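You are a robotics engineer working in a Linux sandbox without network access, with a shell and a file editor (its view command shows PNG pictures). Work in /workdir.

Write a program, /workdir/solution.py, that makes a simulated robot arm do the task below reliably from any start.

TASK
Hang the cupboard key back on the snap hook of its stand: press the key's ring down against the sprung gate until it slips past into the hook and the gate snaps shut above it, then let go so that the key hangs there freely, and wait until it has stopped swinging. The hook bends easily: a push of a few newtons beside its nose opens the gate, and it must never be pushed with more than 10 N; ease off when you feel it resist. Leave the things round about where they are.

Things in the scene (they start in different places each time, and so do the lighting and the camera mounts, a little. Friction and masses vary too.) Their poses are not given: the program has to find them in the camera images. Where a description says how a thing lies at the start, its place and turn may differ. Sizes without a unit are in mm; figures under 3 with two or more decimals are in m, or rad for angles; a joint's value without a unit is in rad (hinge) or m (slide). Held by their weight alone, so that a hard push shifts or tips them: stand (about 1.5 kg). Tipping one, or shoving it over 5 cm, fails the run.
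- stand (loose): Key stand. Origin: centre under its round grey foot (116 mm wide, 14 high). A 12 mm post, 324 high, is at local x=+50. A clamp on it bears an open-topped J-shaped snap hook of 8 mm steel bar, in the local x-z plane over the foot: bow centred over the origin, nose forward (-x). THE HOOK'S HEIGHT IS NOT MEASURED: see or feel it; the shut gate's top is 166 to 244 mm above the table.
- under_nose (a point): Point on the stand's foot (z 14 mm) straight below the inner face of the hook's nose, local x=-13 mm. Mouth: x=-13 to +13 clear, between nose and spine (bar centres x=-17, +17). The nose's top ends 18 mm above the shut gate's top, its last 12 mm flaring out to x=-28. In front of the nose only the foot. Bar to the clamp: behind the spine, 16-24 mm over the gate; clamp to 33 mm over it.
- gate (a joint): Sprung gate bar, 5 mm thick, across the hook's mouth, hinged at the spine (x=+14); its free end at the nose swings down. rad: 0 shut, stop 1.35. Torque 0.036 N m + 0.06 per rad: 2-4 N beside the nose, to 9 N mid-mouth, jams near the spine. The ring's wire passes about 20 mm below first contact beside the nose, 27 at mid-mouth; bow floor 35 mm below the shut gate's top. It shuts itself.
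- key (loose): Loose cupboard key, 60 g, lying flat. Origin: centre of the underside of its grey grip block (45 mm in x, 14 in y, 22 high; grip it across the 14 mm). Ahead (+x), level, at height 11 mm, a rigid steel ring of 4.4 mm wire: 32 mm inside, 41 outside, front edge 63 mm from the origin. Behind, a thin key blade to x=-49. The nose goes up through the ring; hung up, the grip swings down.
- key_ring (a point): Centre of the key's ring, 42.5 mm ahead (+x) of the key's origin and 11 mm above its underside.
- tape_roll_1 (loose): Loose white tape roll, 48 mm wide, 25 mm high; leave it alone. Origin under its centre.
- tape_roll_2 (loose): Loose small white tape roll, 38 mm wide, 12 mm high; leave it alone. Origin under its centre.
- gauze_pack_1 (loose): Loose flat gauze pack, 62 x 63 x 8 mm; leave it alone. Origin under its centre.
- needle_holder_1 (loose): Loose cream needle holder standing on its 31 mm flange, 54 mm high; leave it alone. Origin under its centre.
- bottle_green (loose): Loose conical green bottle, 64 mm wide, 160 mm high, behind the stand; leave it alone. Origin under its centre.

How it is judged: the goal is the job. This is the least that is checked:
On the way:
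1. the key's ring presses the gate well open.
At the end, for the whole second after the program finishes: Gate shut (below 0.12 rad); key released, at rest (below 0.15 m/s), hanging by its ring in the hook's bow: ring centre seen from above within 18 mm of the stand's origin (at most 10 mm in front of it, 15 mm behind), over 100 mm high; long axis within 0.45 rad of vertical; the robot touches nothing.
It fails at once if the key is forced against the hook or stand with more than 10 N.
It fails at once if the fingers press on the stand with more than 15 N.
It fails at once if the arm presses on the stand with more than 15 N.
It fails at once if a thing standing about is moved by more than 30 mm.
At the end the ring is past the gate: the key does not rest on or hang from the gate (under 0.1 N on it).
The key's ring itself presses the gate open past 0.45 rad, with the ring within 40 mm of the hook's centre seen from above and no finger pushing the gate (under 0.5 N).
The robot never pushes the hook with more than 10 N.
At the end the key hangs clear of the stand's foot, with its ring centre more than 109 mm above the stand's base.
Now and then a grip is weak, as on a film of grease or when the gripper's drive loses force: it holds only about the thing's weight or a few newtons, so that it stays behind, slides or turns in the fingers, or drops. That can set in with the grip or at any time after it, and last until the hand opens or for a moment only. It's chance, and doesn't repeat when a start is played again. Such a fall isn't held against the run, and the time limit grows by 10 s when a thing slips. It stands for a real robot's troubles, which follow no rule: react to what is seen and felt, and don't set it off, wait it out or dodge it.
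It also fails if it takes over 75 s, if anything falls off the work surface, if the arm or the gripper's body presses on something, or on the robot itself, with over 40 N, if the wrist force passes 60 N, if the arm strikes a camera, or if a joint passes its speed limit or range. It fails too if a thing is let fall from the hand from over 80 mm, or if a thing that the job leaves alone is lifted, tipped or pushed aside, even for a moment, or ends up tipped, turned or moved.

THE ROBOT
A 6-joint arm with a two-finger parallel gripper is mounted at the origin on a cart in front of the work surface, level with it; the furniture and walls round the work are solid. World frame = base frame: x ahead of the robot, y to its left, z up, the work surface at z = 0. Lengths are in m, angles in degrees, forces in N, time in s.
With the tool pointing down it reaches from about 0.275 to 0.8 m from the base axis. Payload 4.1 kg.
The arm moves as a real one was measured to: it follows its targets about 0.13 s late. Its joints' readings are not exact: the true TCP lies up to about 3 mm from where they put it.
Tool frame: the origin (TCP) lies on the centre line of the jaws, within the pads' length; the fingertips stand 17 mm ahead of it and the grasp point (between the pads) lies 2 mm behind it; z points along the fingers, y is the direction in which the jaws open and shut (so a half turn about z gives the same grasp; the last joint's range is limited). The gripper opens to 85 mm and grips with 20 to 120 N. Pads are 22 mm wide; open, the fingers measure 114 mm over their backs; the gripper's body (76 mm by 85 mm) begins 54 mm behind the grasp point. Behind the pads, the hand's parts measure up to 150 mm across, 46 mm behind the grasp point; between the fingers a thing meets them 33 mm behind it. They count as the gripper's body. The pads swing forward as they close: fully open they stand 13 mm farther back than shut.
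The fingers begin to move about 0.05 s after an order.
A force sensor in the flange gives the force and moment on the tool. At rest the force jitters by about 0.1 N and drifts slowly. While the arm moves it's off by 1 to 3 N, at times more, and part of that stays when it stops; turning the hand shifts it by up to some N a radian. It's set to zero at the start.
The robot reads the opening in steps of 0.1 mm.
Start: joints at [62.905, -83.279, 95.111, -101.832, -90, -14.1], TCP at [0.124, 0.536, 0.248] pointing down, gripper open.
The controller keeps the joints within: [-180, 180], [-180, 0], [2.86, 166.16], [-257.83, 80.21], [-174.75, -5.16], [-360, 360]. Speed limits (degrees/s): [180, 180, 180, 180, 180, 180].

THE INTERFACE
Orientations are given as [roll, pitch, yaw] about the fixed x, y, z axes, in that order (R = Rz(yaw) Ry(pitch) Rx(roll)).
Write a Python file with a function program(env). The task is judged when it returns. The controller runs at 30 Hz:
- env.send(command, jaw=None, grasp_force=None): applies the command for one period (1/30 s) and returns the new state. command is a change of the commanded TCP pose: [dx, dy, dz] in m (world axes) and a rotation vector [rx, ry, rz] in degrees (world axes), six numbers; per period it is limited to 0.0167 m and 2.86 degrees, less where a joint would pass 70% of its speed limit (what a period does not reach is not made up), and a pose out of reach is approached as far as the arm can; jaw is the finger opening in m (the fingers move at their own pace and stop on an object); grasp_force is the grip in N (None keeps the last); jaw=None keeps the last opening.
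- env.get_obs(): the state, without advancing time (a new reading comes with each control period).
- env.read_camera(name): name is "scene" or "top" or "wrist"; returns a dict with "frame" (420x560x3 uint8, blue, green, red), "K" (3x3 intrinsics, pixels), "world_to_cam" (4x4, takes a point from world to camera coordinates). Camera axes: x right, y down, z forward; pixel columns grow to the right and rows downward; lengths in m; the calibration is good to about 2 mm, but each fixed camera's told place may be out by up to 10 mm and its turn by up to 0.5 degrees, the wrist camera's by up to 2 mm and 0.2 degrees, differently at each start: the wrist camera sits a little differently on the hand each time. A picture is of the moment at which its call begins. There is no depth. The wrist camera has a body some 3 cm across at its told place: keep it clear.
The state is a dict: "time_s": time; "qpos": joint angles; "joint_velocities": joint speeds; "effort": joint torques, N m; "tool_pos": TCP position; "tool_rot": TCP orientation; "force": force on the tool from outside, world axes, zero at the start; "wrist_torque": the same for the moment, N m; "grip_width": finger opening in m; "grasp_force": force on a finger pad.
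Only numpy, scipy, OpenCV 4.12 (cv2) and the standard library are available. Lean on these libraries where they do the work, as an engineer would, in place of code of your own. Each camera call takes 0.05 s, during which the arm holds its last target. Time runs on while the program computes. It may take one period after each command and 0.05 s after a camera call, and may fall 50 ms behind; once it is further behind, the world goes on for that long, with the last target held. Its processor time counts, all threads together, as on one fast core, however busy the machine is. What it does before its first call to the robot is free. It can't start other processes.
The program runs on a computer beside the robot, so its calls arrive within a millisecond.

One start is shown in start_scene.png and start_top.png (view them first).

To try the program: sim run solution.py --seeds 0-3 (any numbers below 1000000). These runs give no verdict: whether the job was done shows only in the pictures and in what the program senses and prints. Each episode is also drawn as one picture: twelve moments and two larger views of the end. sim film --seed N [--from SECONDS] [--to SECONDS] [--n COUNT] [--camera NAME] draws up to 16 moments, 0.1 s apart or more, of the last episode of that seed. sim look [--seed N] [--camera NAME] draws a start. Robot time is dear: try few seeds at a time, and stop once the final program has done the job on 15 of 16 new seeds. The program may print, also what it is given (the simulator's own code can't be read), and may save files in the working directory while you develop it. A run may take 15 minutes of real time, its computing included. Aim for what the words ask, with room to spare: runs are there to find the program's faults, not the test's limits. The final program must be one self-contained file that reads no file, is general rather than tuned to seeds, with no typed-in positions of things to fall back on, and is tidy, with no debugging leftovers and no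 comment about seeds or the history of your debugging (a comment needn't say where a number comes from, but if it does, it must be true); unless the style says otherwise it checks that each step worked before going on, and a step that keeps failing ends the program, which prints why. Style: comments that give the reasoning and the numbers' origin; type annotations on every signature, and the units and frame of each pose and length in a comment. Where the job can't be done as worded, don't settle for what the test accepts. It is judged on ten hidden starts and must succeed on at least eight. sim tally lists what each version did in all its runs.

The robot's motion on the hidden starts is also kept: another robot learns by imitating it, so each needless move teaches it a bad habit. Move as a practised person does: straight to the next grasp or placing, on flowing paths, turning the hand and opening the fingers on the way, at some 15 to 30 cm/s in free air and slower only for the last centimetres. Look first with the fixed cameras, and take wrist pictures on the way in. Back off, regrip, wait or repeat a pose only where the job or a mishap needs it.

View /workdir/start_scene.png

View /workdir/start_top.png

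```bash
cd /workdir; ls -la; sim --help; sim run --help; sim look --help; sim film --help; nproc; python3 -c "import matplotlib; print(1)"
```

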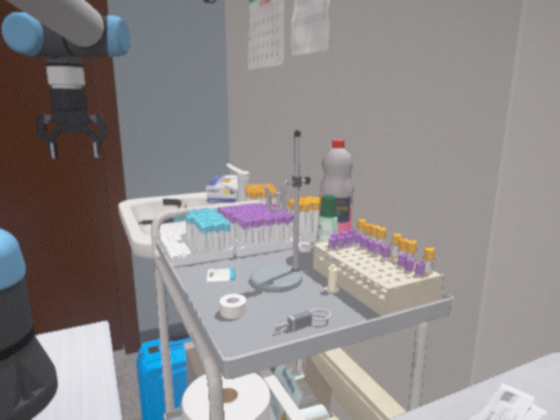

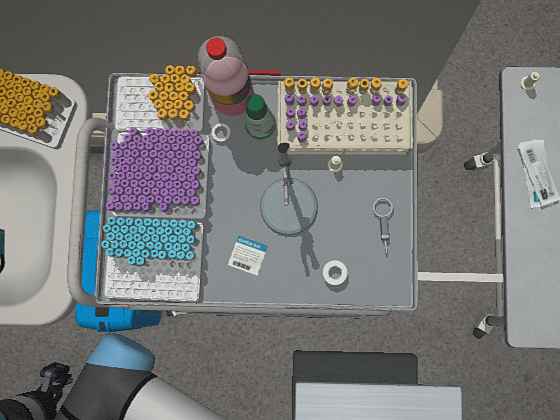

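```text
total 772
drwxr-xr-x  3 agent agent   4096 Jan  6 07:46 .
drwxr-xr-x 23 root  root    4096 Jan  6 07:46 ..
drwxr-xr-x  2 agent agent   4096 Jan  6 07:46 pics
-rw-r--r--  1 agent agent 332743 Jan  1  1970 start_scene.png
-rw-r--r--  1 agent agent 438390 Jan  1  1970 start_top.png
usage: sim [-h] {run,look,film,tally} ...

positional arguments:
  {run,look,film,tally}

options:
  -h, --help            show this help message and exit
usage: sim run [-h] [--seeds SEEDS] [--film] program

positional arguments:
  program

options:
  -h, --help     show this help message and exit
  --seeds SEEDS
  --film
usage: sim look [-h] [--seed SEED] [--camera CAMERA]

options:
  -h, --help       show this help message and exit
  --seed SEED
  --camera CAMERA
usage: sim film [-h] [--seed SEED] [--from START] [--to STOP] [--n N]
                [--camera CAMERA]

options:
  -h, --help       show this help message and exit
  --seed SEED
  --from START
  --to STOP
  --n N
  --camera CAMERA
4
Traceback (most recent call last):
  File "<string>", line 1, in <module>
    import matplotlib; print(1)
    ^^^^^^^^^^^^^^^^^
ModuleNotFoundError: No module named 'matplotlib'
```

```bash
cd /workdir; mkdir -p d; cat > grab.py <<'E'
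import numpy as np, pickle, time, os, hashlib
def program(env):
    o=env.get_obs()
    d={n:env.read_camera(n) for n in ("scene","top","wrist")}
    d['obs']=o
    k=len([f for f in os.listdir('/workdir/d') if f.startswith('s_')])
    h=hashlib.md5(d['top']['frame'].tobytes()).hexdigest()[:6]
    pickle.dump(d,open(f'/workdir/d/s_{h}.pkl','wb'))
    np.set_printoptions(precision=4,suppress=True)
    print(h,o)
    for n in ("scene","top","wrist"):
        print(n,d[n]['K'],np.linalg.inv(d[n]['world_to_cam']))
E
time sim run grab.py --seeds 0-1; ls d pics
```

```text
seed 0: ran (1.45 s)
  peaks (forces smoothed over 0.04 s; joint_speed as a share of its limit): {'wrist_N': 0.02, 'joint_speed': 0.0}
  printed:
    859b36 {'time_s': 0.0, 'qpos': array([  62.9046,  -83.2794,   95.1115, -101.8316,  -90.0002,  -14.1009]), 'joint_velocities': array([ 0.0772, -0.0518, -0.2083, -0.045 , -0.2008, -0.0033]), 'effort': array([  0.0009, -28.0049, -22.6838,  -2.5185,   0.0007,   0.0014]), 'tool_pos': array([0.1237, 0.5359, 0.2483]), 'tool_rot': array([179.9999,   0.0005,  77.0055]), 'force': array([0., 0., 0.]), 'wrist_torque': array([-0.    , -0.0006,  0.0004]), 'grasp_force': 0.0, 'grip_width': 0.085396}
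    scene [[416.1922   0.     285.4497]
     [  0.     416.1922 207.154 ]
     [  0.       0.       1.    ]] [[ 0.9043 -0.13    0.4066  0.1445]
     [-0.4256 -0.1999  0.8826 -0.6037]
     [-0.0335 -0.9711 -0.2361  0.36  ]
     [ 0.      0.      0.      1.    ]]
    top [[730.442    0.     295.2661]
     [  0.     730.442  194.5221]
     [  0.       0.       1.    ]] [[-0.0002 -0.9886  0.1509  0.3139]
     [-1.     -0.0001 -0.0018  0.1723]
     [ 0.0018 -0.1509 -0.9886  1.4576]
     [ 0.      0.      0.      1.    ]]
    wrist [[332.7401   0.     281.1516]
     [  0.     332.7401 206.8441]
     [  0.       0.       1.    ]] [[ 0.9746 -0.2112 -0.0743  0.1281]
     [-0.2239 -0.9229 -0.3132  0.6197]
     [-0.0024  0.3219 -0.9468  0.3731]
     [ 0.      0.      0.      1.    ]]
seed 1: ran (1.45 s)
  peaks (forces smoothed over 0.04 s; joint_speed as a share of its limit): {'wrist_N': 0.02, 'joint_speed': 0.0}
  printed:
    17af92 {'time_s': 0.0, 'qpos': array([  62.9053,  -83.2794,   95.1108, -101.8322,  -90.0002,  -14.1003]), 'joint_velocities': array([-0.0389,  0.03  , -0.1836,  0.0179,  0.1223,  0.1431]), 'effort': array([  0.0017, -28.0096, -22.682 ,  -2.518 ,   0.0047,   0.0033]), 'tool_pos': array([0.1237, 0.5359, 0.2483]), 'tool_rot': array([179.9996,  -0.0008,  77.0055]), 'force': array([0., 0., 0.]), 'wrist_torque': array([0.0074, 0.0049, 0.0028]), 'grasp_force': 0.0, 'grip_width': 0.085396}
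    scene [[416.1922   0.     285.4497]
     [  0.     416.1922 207.154 ]
     [  0.       0.       1.    ]] [[ 0.9009 -0.1082  0.4203  0.1624]
     [-0.434  -0.219   0.8739 -0.5841]
     [-0.0025 -0.9697 -0.2442  0.3588]
     [ 0.      0.      0.      1.    ]]
    top [[730.442    0.     295.2661]
     [  0.     730.442  194.5221]
     [  0.       0.       1.    ]] [[-0.019  -0.9917  0.1269  0.3087]
     [-0.9998  0.0187 -0.004   0.1631]
     [ 0.0016 -0.1269 -0.9919  1.4499]
     [ 0.      0.      0.      1.    ]]
    wrist [[332.7401   0.     281.1516]
     [  0.     332.7401 206.8441]
     [  0.       0.       1.    ]] [[ 0.9746 -0.2112 -0.0743  0.1281]
     [-0.2239 -0.9229 -0.3132  0.6197]
     [-0.0024  0.3219 -0.9468  0.3731]
     [ 0.      0.      0.      1.    ]]
2 run
d:
s_17af92.pkl
s_859b36.pkl

pics:

real	0m5.814s
user	0m0.028s
sys	0m0.000s
```

```bash
cd /workdir; sim run grab.py --seeds 2-11 | grep -v '^     ' | cut -c1-100 | grep -E "seed|time_s"; ls -t pics d; cat > mont.py <<'E'
import pickle,glob,cv2,numpy as np,os
fs=sorted(glob.glob('d/s_*.pkl'),key=os.path.getmtime)
T=[];S=[]
for f in fs:
    d=pickle.load(open(f,'rb'))
    T.append(cv2.resize(d['top']['frame'][30:330,150:450],None,fx=1.6,fy=1.6,interpolation=cv2.INTER_CUBIC))
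    S.append(cv2.resize(d['scene']['frame'][90:390,150:450],None,fx=1.6,fy=1.6,interpolation=cv2.INTER_CUBIC))
for n,L in(('mt',T),('ms',S)):
    cv2.imwrite(n+'.png',np.vstack([np.hstack(L[i:i+4]) for i in range(0,12,4)]))
cv2.imwrite('w.png',d['wrist']['frame'])
E
python3 mont.py
```

View /workdir/mt.png

View /workdir/ms.png

View /workdir/w.png

```text
seed 2: ran (1.45 s)
    e224ed {'time_s': 0.0, 'qpos': array([  62.9053,  -83.2794,   95.1115, -101.8316,  -90.0002,  -1
seed 3: ran (1.45 s)
    6582f1 {'time_s': 0.0, 'qpos': array([  62.9053,  -83.2794,   95.1108, -101.8316,  -89.9995,  -1
seed 4: ran (1.45 s)
    3fa0f1 {'time_s': 0.0, 'qpos': array([  62.9053,  -83.2794,   95.1115, -101.8316,  -90.0002,  -1
seed 5: ran (1.45 s)
    d1c153 {'time_s': 0.0, 'qpos': array([  62.9053,  -83.2794,   95.1108, -101.8322,  -90.0002,  -1
seed 6: ran (1.45 s)
    fa6810 {'time_s': 0.0, 'qpos': array([  62.9046,  -83.2794,   95.1108, -101.8316,  -90.0002,  -1
seed 7: ran (1.45 s)
    fa6136 {'time_s': 0.0, 'qpos': array([  62.9046,  -83.2794,   95.1108, -101.8322,  -90.0002,  -1
seed 8: ran (1.45 s)
    946646 {'time_s': 0.0, 'qpos': array([  62.9053,  -83.2794,   95.1108, -101.8316,  -89.9995,  -1
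seed 9: ran (1.45 s)
    a41637 {'time_s': 0.0, 'qpos': array([  62.9053,  -83.2794,   95.1115, -101.8309,  -90.0002,  -1
seed 10: ran (1.45 s)
    98d9d4 {'time_s': 0.0, 'qpos': array([  62.9053,  -83.2787,   95.1108, -101.8316,  -90.0002,  -1
seed 11: ran (1.45 s)
    bf4f5c {'time_s': 0.0, 'qpos': array([  62.9053,  -83.2794,   95.1108, -101.8322,  -90.0002,  -1
d:
s_bf4f5c.pkl
s_98d9d4.pkl
s_a41637.pkl
s_946646.pkl
s_fa6136.pkl
s_fa6810.pkl
s_3fa0f1.pkl
s_d1c153.pkl
s_6582f1.pkl
s_e224ed.pkl
s_859b36.pkl
s_17af92.pkl

pics:
```

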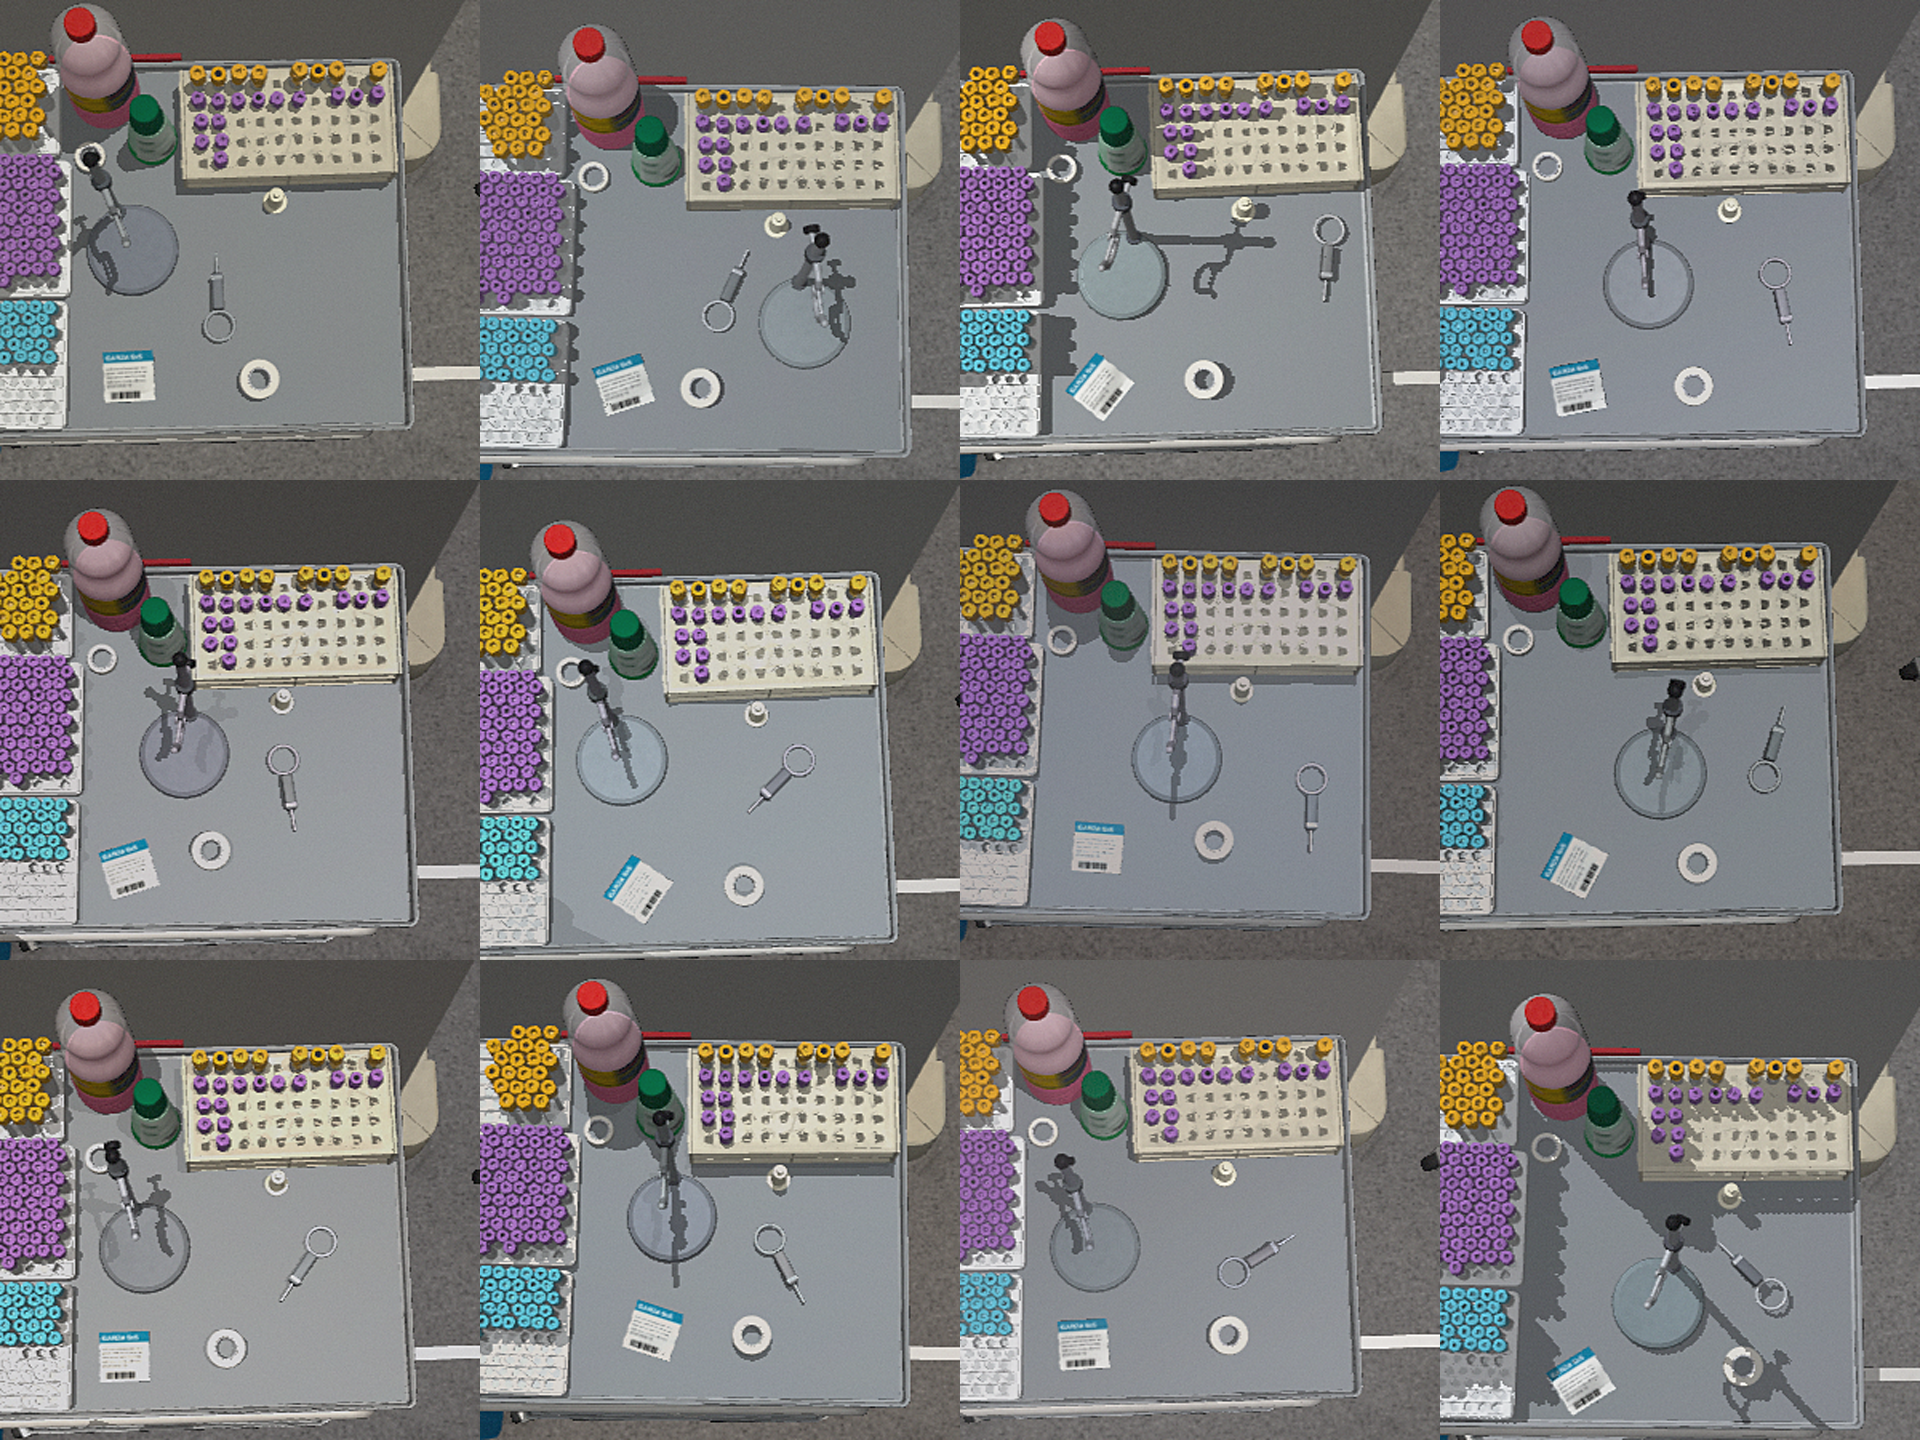

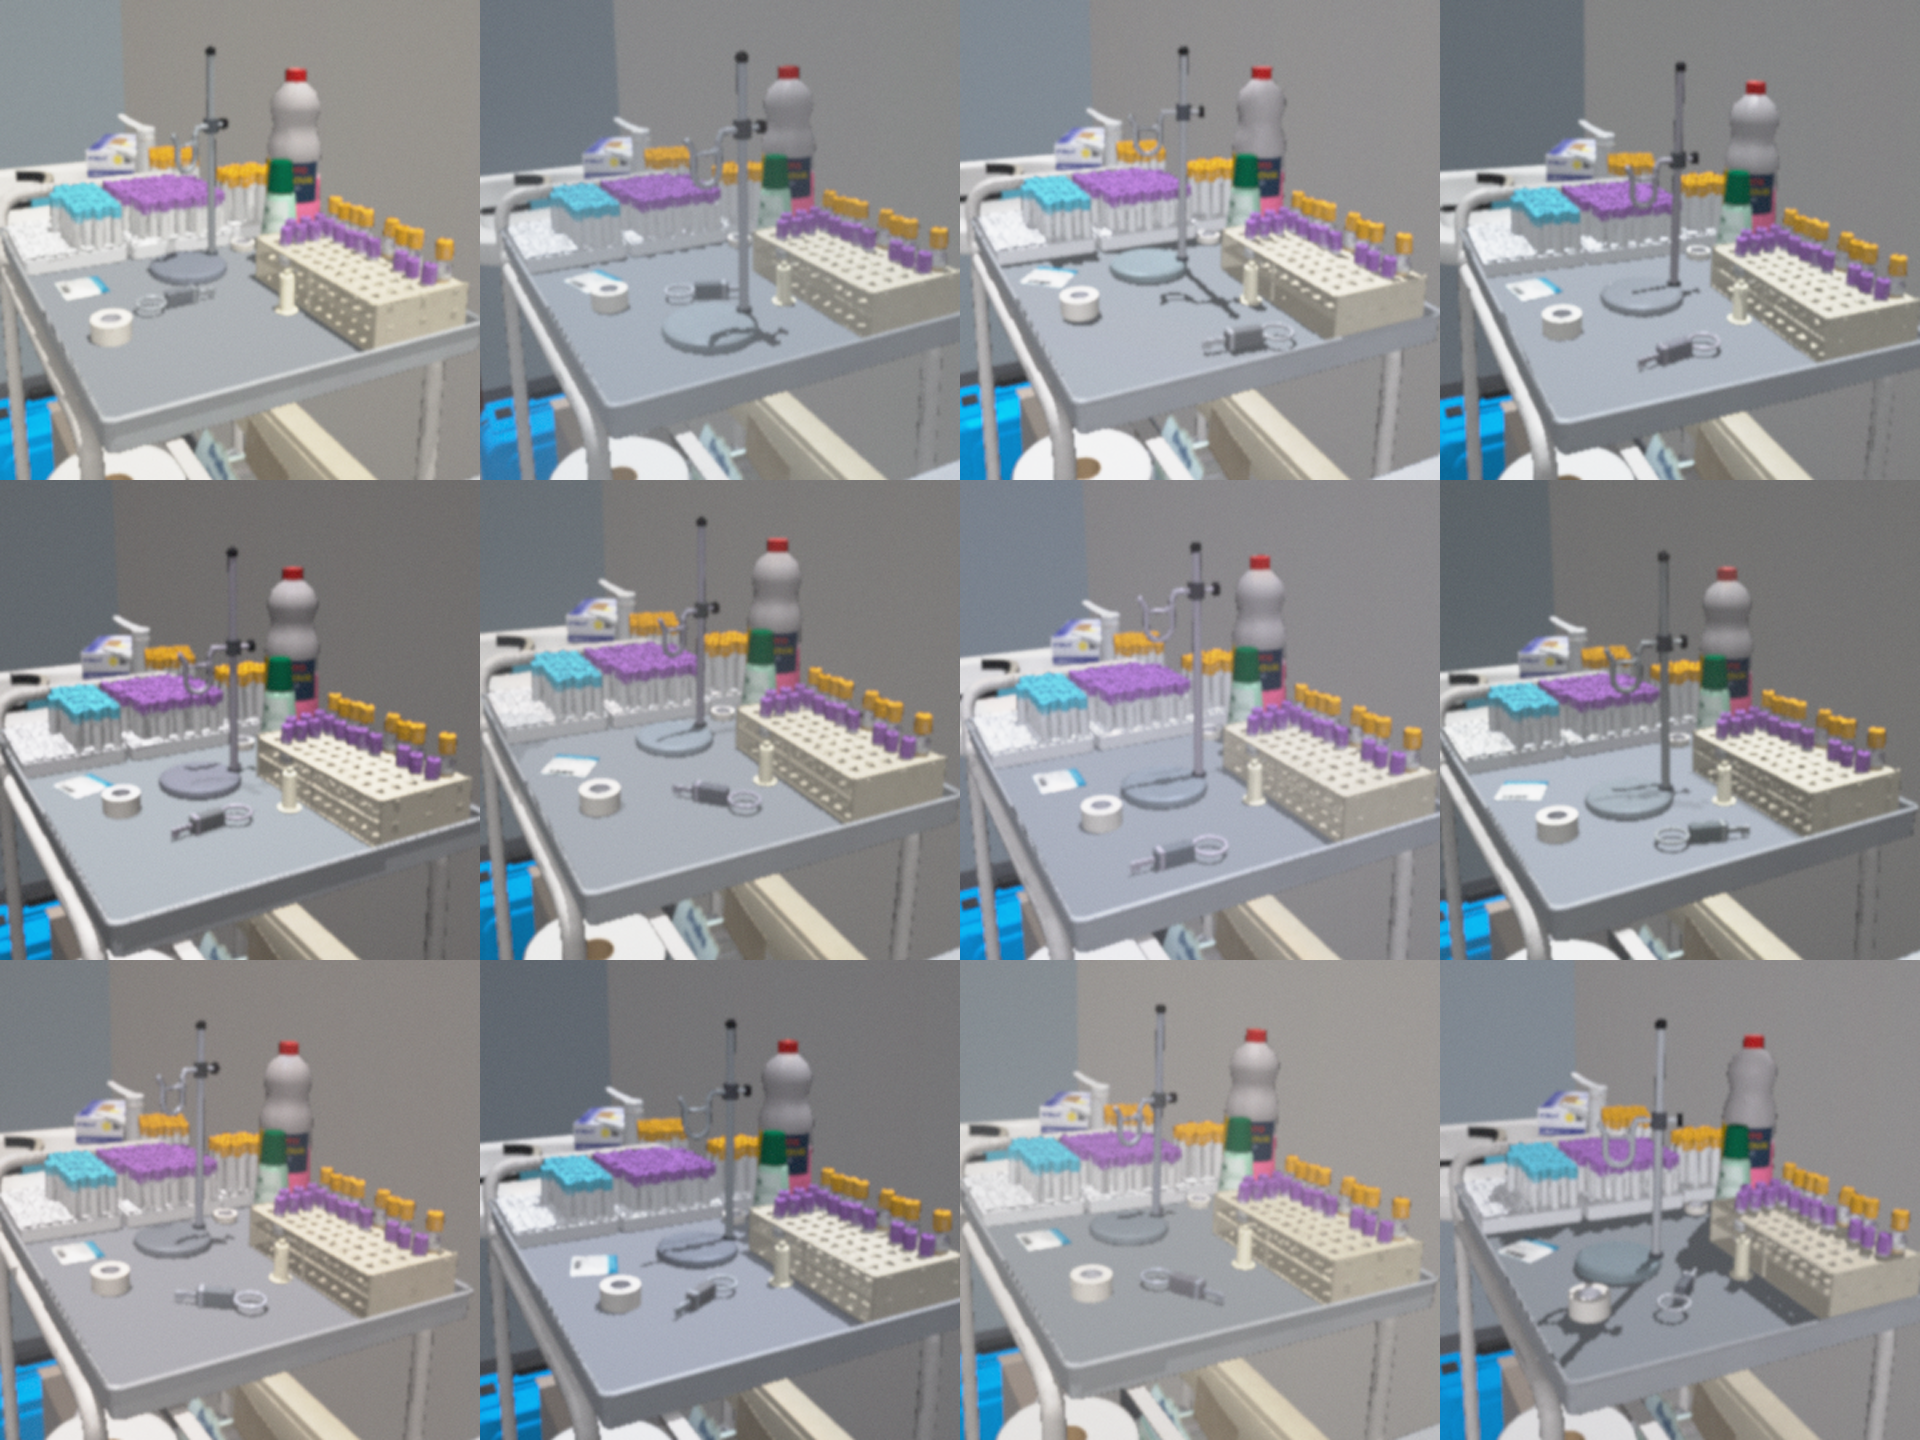

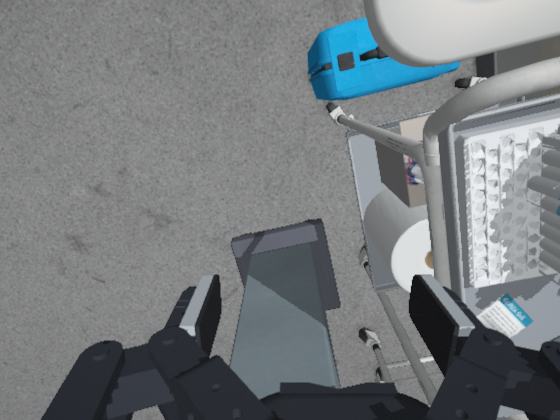

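```bash
cd /workdir; cat > rect.py <<'E'
import pickle,glob,cv2,numpy as np,os
fs=sorted(glob.glob('d/s_*.pkl'),key=os.path.getmtime)
def rect(c,z,x0=.25,x1=.72,y0=-.1,y1=.42,s=.001):
    xs=np.arange(x1,x0,-s);ys=np.arange(y1,y0,-s)
    X,Y=np.meshgrid(xs,ys,indexing='ij')
    P=np.stack([X,Y,X*0+z,X*0+1],-1)@(c['K']@c['world_to_cam'][:3]).T
    return cv2.remap(c['frame'],(P[...,0]/P[...,2]).astype('f'),(P[...,1]/P[...,2]).astype('f'),cv2.INTER_CUBIC)
L=[rect(pickle.load(open(f,'rb'))['top'],.011,s=.0006) for f in (fs[2],fs[11])]
cv2.imwrite('a.png',np.hstack(L))
L=[cv2.resize(pickle.load(open(f,'rb'))['scene']['frame'][100:300,210:340],None,fx=4,fy=4,interpolation=cv2.INTER_CUBIC) for f in (fs[2],fs[6],fs[11])]
cv2.imwrite('b.png',np.hstack(L))
E
python3 rect.py
```

View /workdir/a.png

View /workdir/b.png

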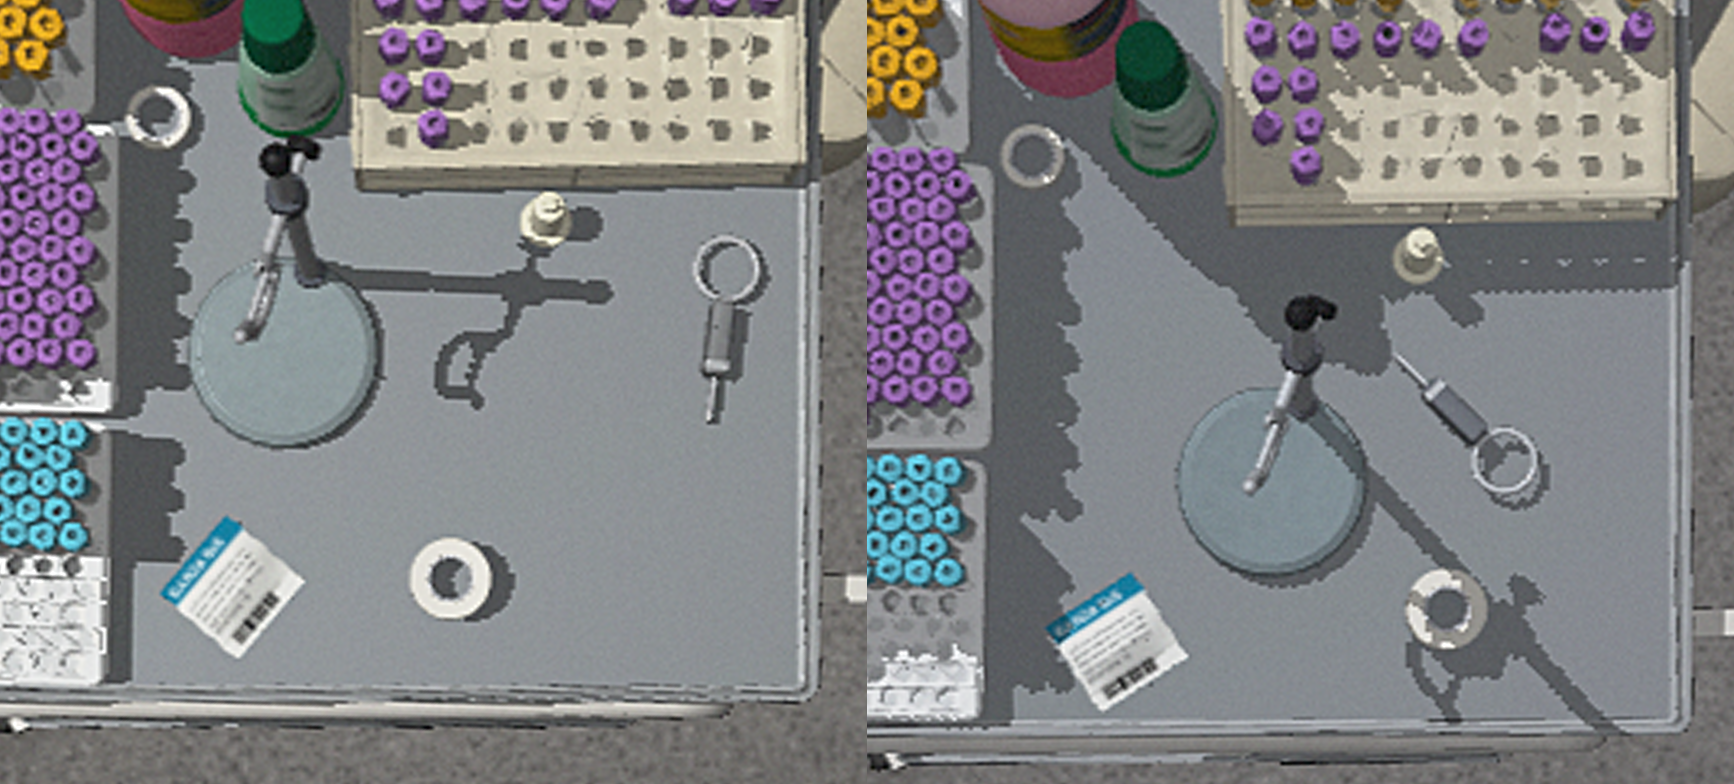

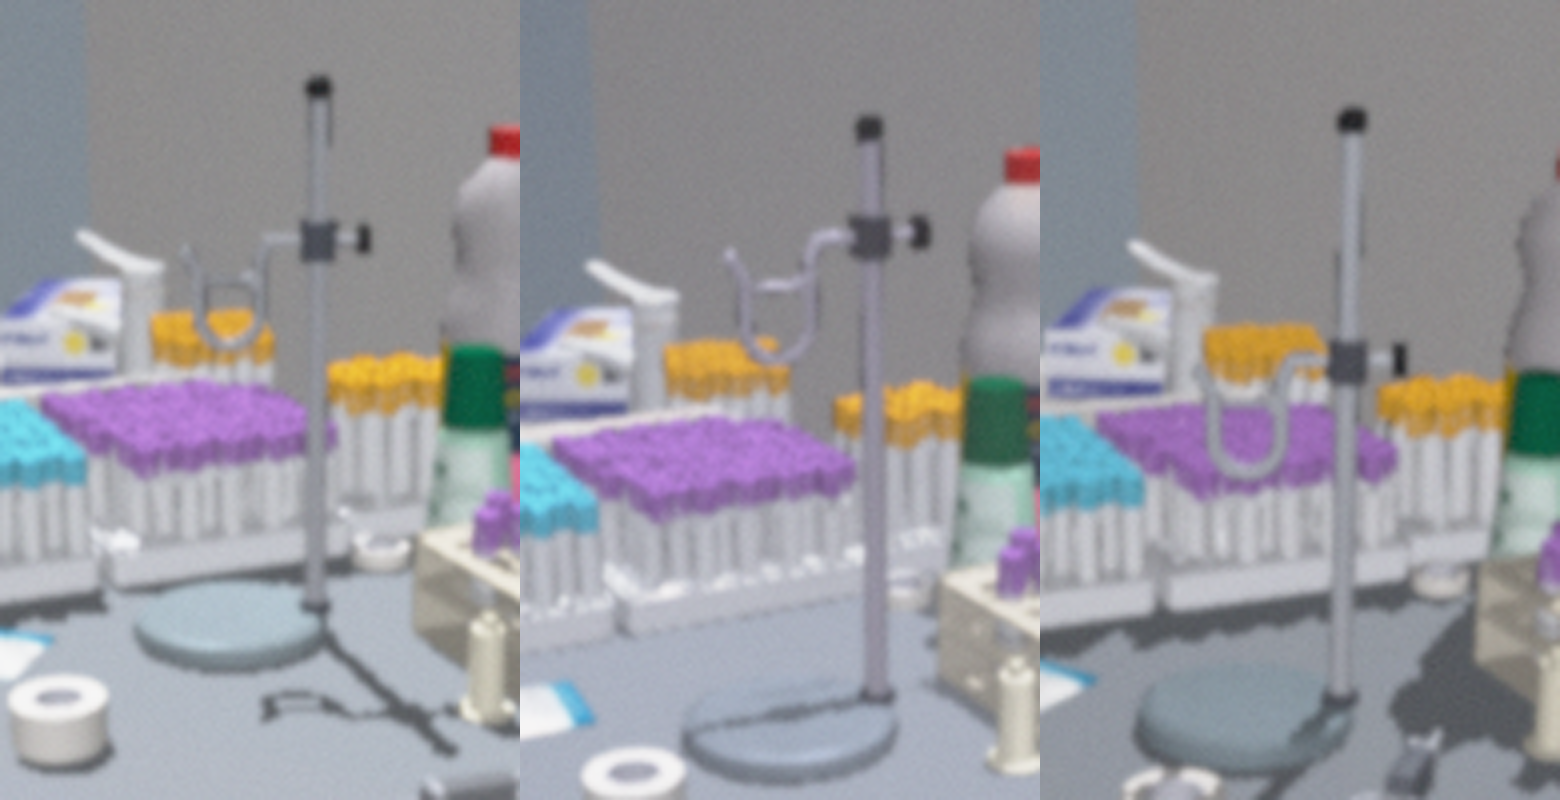

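```bash
cd /workdir; cat > vis0.py <<'E'
import numpy as np, cv2
from scipy import ndimage as ndi
def project(c,P):
    q=(P@c['world_to_cam'][:3,:3].T+c['world_to_cam'][:3,3])@c['K'].T
    return q[...,:2]/q[...,2:]
X0,X1,Y0,Y1=.26,.70,-.08,.40
def plan(c,z,s):
    X,Y=np.meshgrid(np.arange(X0,X1,s),np.arange(Y0,Y1,s),indexing='ij')
    uv=project(c,np.stack([X,Y,X*0+z],-1)).astype('f')
    return cv2.remap(c['frame'],uv,None,cv2.INTER_LINEAR).astype('f')
def field(img,sig,eps):
    g=cv2.GaussianBlur(np.log(img+10),(0,0),sig)
    a=cv2.Sobel(g,-1,0,1)/8;b=cv2.Sobel(g,-1,1,0)/8
    n=(a*a+b*b).sum(-1)+3*eps**2
    return (a*a-b*b).sum(-1)/n,(2*a*b).sum(-1)/n
def circ(F,r):
    n=int(r+3);a,b=np.mgrid[-n:n+1,-n:n+1].astype('f')
    w=np.exp(-(np.hypot(a,b)-r)**2/2/.7**2);w/=w.sum();ph=2*np.arctan2(a*0+b,a)
    return cv2.filter2D(F[0],-1,w*np.cos(ph))+cv2.filter2D(F[1],-1,w*np.sin(ph))
def samp(img,uv):
    return ndi.map_coordinates(img,[uv[...,1],uv[...,0]],order=1,mode='nearest')
def coarse(top,scene):
    s=.001
    im=plan(top,.011,s);F=field(im,.8,.02)
    sc=circ(F,57.5);i,j=np.unravel_index(sc.argmax(),sc.shape)
    foot=np.array([X0+i*s,Y0+j*s]);fs=sc.max()
    yaws=np.radians(np.arange(-180,180,1.))
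    cap=np.stack([foot[0]+.05*np.cos(yaws),foot[1]+.05*np.sin(yaws),yaws*0+.322],-1)
    g=cv2.GaussianBlur(top['frame'].max(-1).astype('f'),(0,0),2.0)
    v=samp(g,project(top,cap));yaw=yaws[v.argmin()];cap=cap[v.argmin()]
    # ring
    gr=np.log(im.mean(-1)+10)
    n=26;a,b=np.mgrid[-n:n+1,-n:n+1].astype('f');r=np.hypot(a,b)
    rs=np.minimum(circ(F,16),circ(F,20.5))
    pk=np.argwhere((rs==ndi.maximum_filter(rs,7)));pk=pk[np.argsort(-rs[tuple(pk.T)])[:15]]
    ky=np.radians(np.arange(0,360,2.))
    pts=np.array([(x,y) for x in np.arange(-62,-22,3.) for y in(-7,7)]+[(x,y) for x in np.arange(-88,-68,3.) for y in(-2,2)])
    best=(-9,)
    for p in pk:
        A=p[0]+np.outer(np.cos(ky),pts[:,0])-np.outer(np.sin(ky),pts[:,1]);B=p[1]+np.outer(np.sin(ky),pts[:,0])+np.outer(np.cos(ky),pts[:,1])
        uv=np.stack([B,A],-1)
        e=-(samp(F[0],uv).mean(1)*np.cos(2*ky)+samp(F[1],uv).mean(1)*np.sin(2*ky))
        t=e.max()+rs[tuple(p)]
        if t>best[0]:best=(t,p,ky[e.argmax()],e.max(),rs[tuple(p)])
    ring=np.array([X0,Y0])+best[1]*s
    # height
    g=cv2.GaussianBlur(scene['frame'].max(-1).astype('f'),(0,0),1.2)
    u0=project(scene,cap);du=np.stack(np.meshgrid(np.arange(-14,14.1,.5),np.arange(-14,14.1,.5)),-1).reshape(-1,2)
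    off=du[samp(g,u0+du).argmin()]
    zs=np.arange(.175,.276,.001);d=np.array([np.cos(yaw),np.sin(yaw),0])
    def col(dx,dz): return np.log(samp(g,project(scene,np.stack([zs*0+cap[0],zs*0+cap[1],zs+dz],-1)+d*dx)+off))
    v=sum(col(dx,dz) for dx in(-.005,0,.005) for dz in(-.005,0,.005))/9-(col(0,.018)+col(0,-.018))/2+.3*col(.028,0)
    return dict(foot=foot,fs=fs,yaw=yaw,ring=ring,kyaw=best[2],ks=best[3:],zc=zs[v.argmin()],off=off,cap=cap)
if __name__=='__main__':
    import pickle,glob,os,time
    np.set_printoptions(precision=3,suppress=True)
    T=[];S=[]
    for f in sorted(glob.glob('d/s_*.pkl'),key=os.path.getmtime):
        d=pickle.load(open(f,'rb'));t=time.time();r=coarse(d['top'],d['scene']);print(round(time.time()-t,2),r['foot'],round(r['fs'],2),round(np.degrees(r['yaw'])),r['ring'],round(np.degrees(r['kyaw'])),np.array(r['ks']),round(r['zc'],3),r['off'])
        im=cv2.resize(d['top']['frame'],None,fx=2,fy=2)
        k=np.r_[r['ring'],.011]
        for P in(np.r_[r['foot'],.011],r['cap'],k,k-.06*np.array([np.cos(r['kyaw']),np.sin(r['kyaw']),0])):
            cv2.circle(im,tuple((project(d['top'],P)*2+.5).astype(int)),3,(0,0,255),-1)
        T.append(im[160:560,400:880])
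        im=cv2.resize(d['scene']['frame'],None,fx=2,fy=2)
        for P in(r['cap'],np.r_[r['cap'][:2],r['zc']]):
            cv2.circle(im,tuple(((project(d['scene'],P)+r['off'])*2+.5).astype(int)),2,(0,0,255),-1)
        T[-1]=np.hstack([T[-1],im[180:580,500:660]])
    cv2.imwrite('a.png',np.vstack([np.hstack(T[i:i+3]) for i in range(0,12,3)]))
E
python3 vis0.py
```

View /workdir/a.png

```text
0.1 [0.513 0.282] 0.74 17 [0.414 0.179] 182 [0.485 0.676] 0.215 [6.  2.5]
0.1 [0.46  0.057] 0.57 7 [0.467 0.161] 156 [0.604 0.72 ] 0.24 [ 1.  -1.5]
0.11 [0.509 0.248] 0.61 -19 [ 0.559 -0.015] 354 [0.591 0.695] 0.238 [-6.5  2.5]
0.1 [0.487 0.186] 0.68 4 [0.446 0.393] 272 [0.906 0.291] 0.2 [-4.5  5. ]
0.1 [0.513 0.216] 0.72 -12 [0.502 0.094] 8 [0.664 0.641] 0.196 [0.5 4. ]
0.1 [0.517 0.262] 0.72 12 [0.508 0.041] 314 [0.753 0.571] 0.197 [0.5 1.5]
0.1 [0.49  0.167] 0.65 -3 [ 0.468 -0.001] 0 [0.676 0.594] 0.268 [-2.  0.]
0.1 [0.473 0.147] 0.74 -13 [0.641 0.322] 342 [0.406 0.802] 0.213 [-2.  4.]
0.1 [0.5   0.255] 0.76 13 [0.503 0.032] 322 [0.728 0.546] 0.258 [1. 3.]
0.1 [0.538 0.229] 0.7 -5 [0.649 0.325] 194 [0.513 0.747] 0.23 [-7.5 -0.5]
0.1 [0.488 0.262] 0.67 9 [0.451 0.09 ] 122 [0.618 0.619] 0.194 [ 1.  -1.5]
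0.1 [0.43  0.177] 0.58 -21 [0.383 0.383] 270 [0.958 0.323] 0.203 [3.5 5. ]
```

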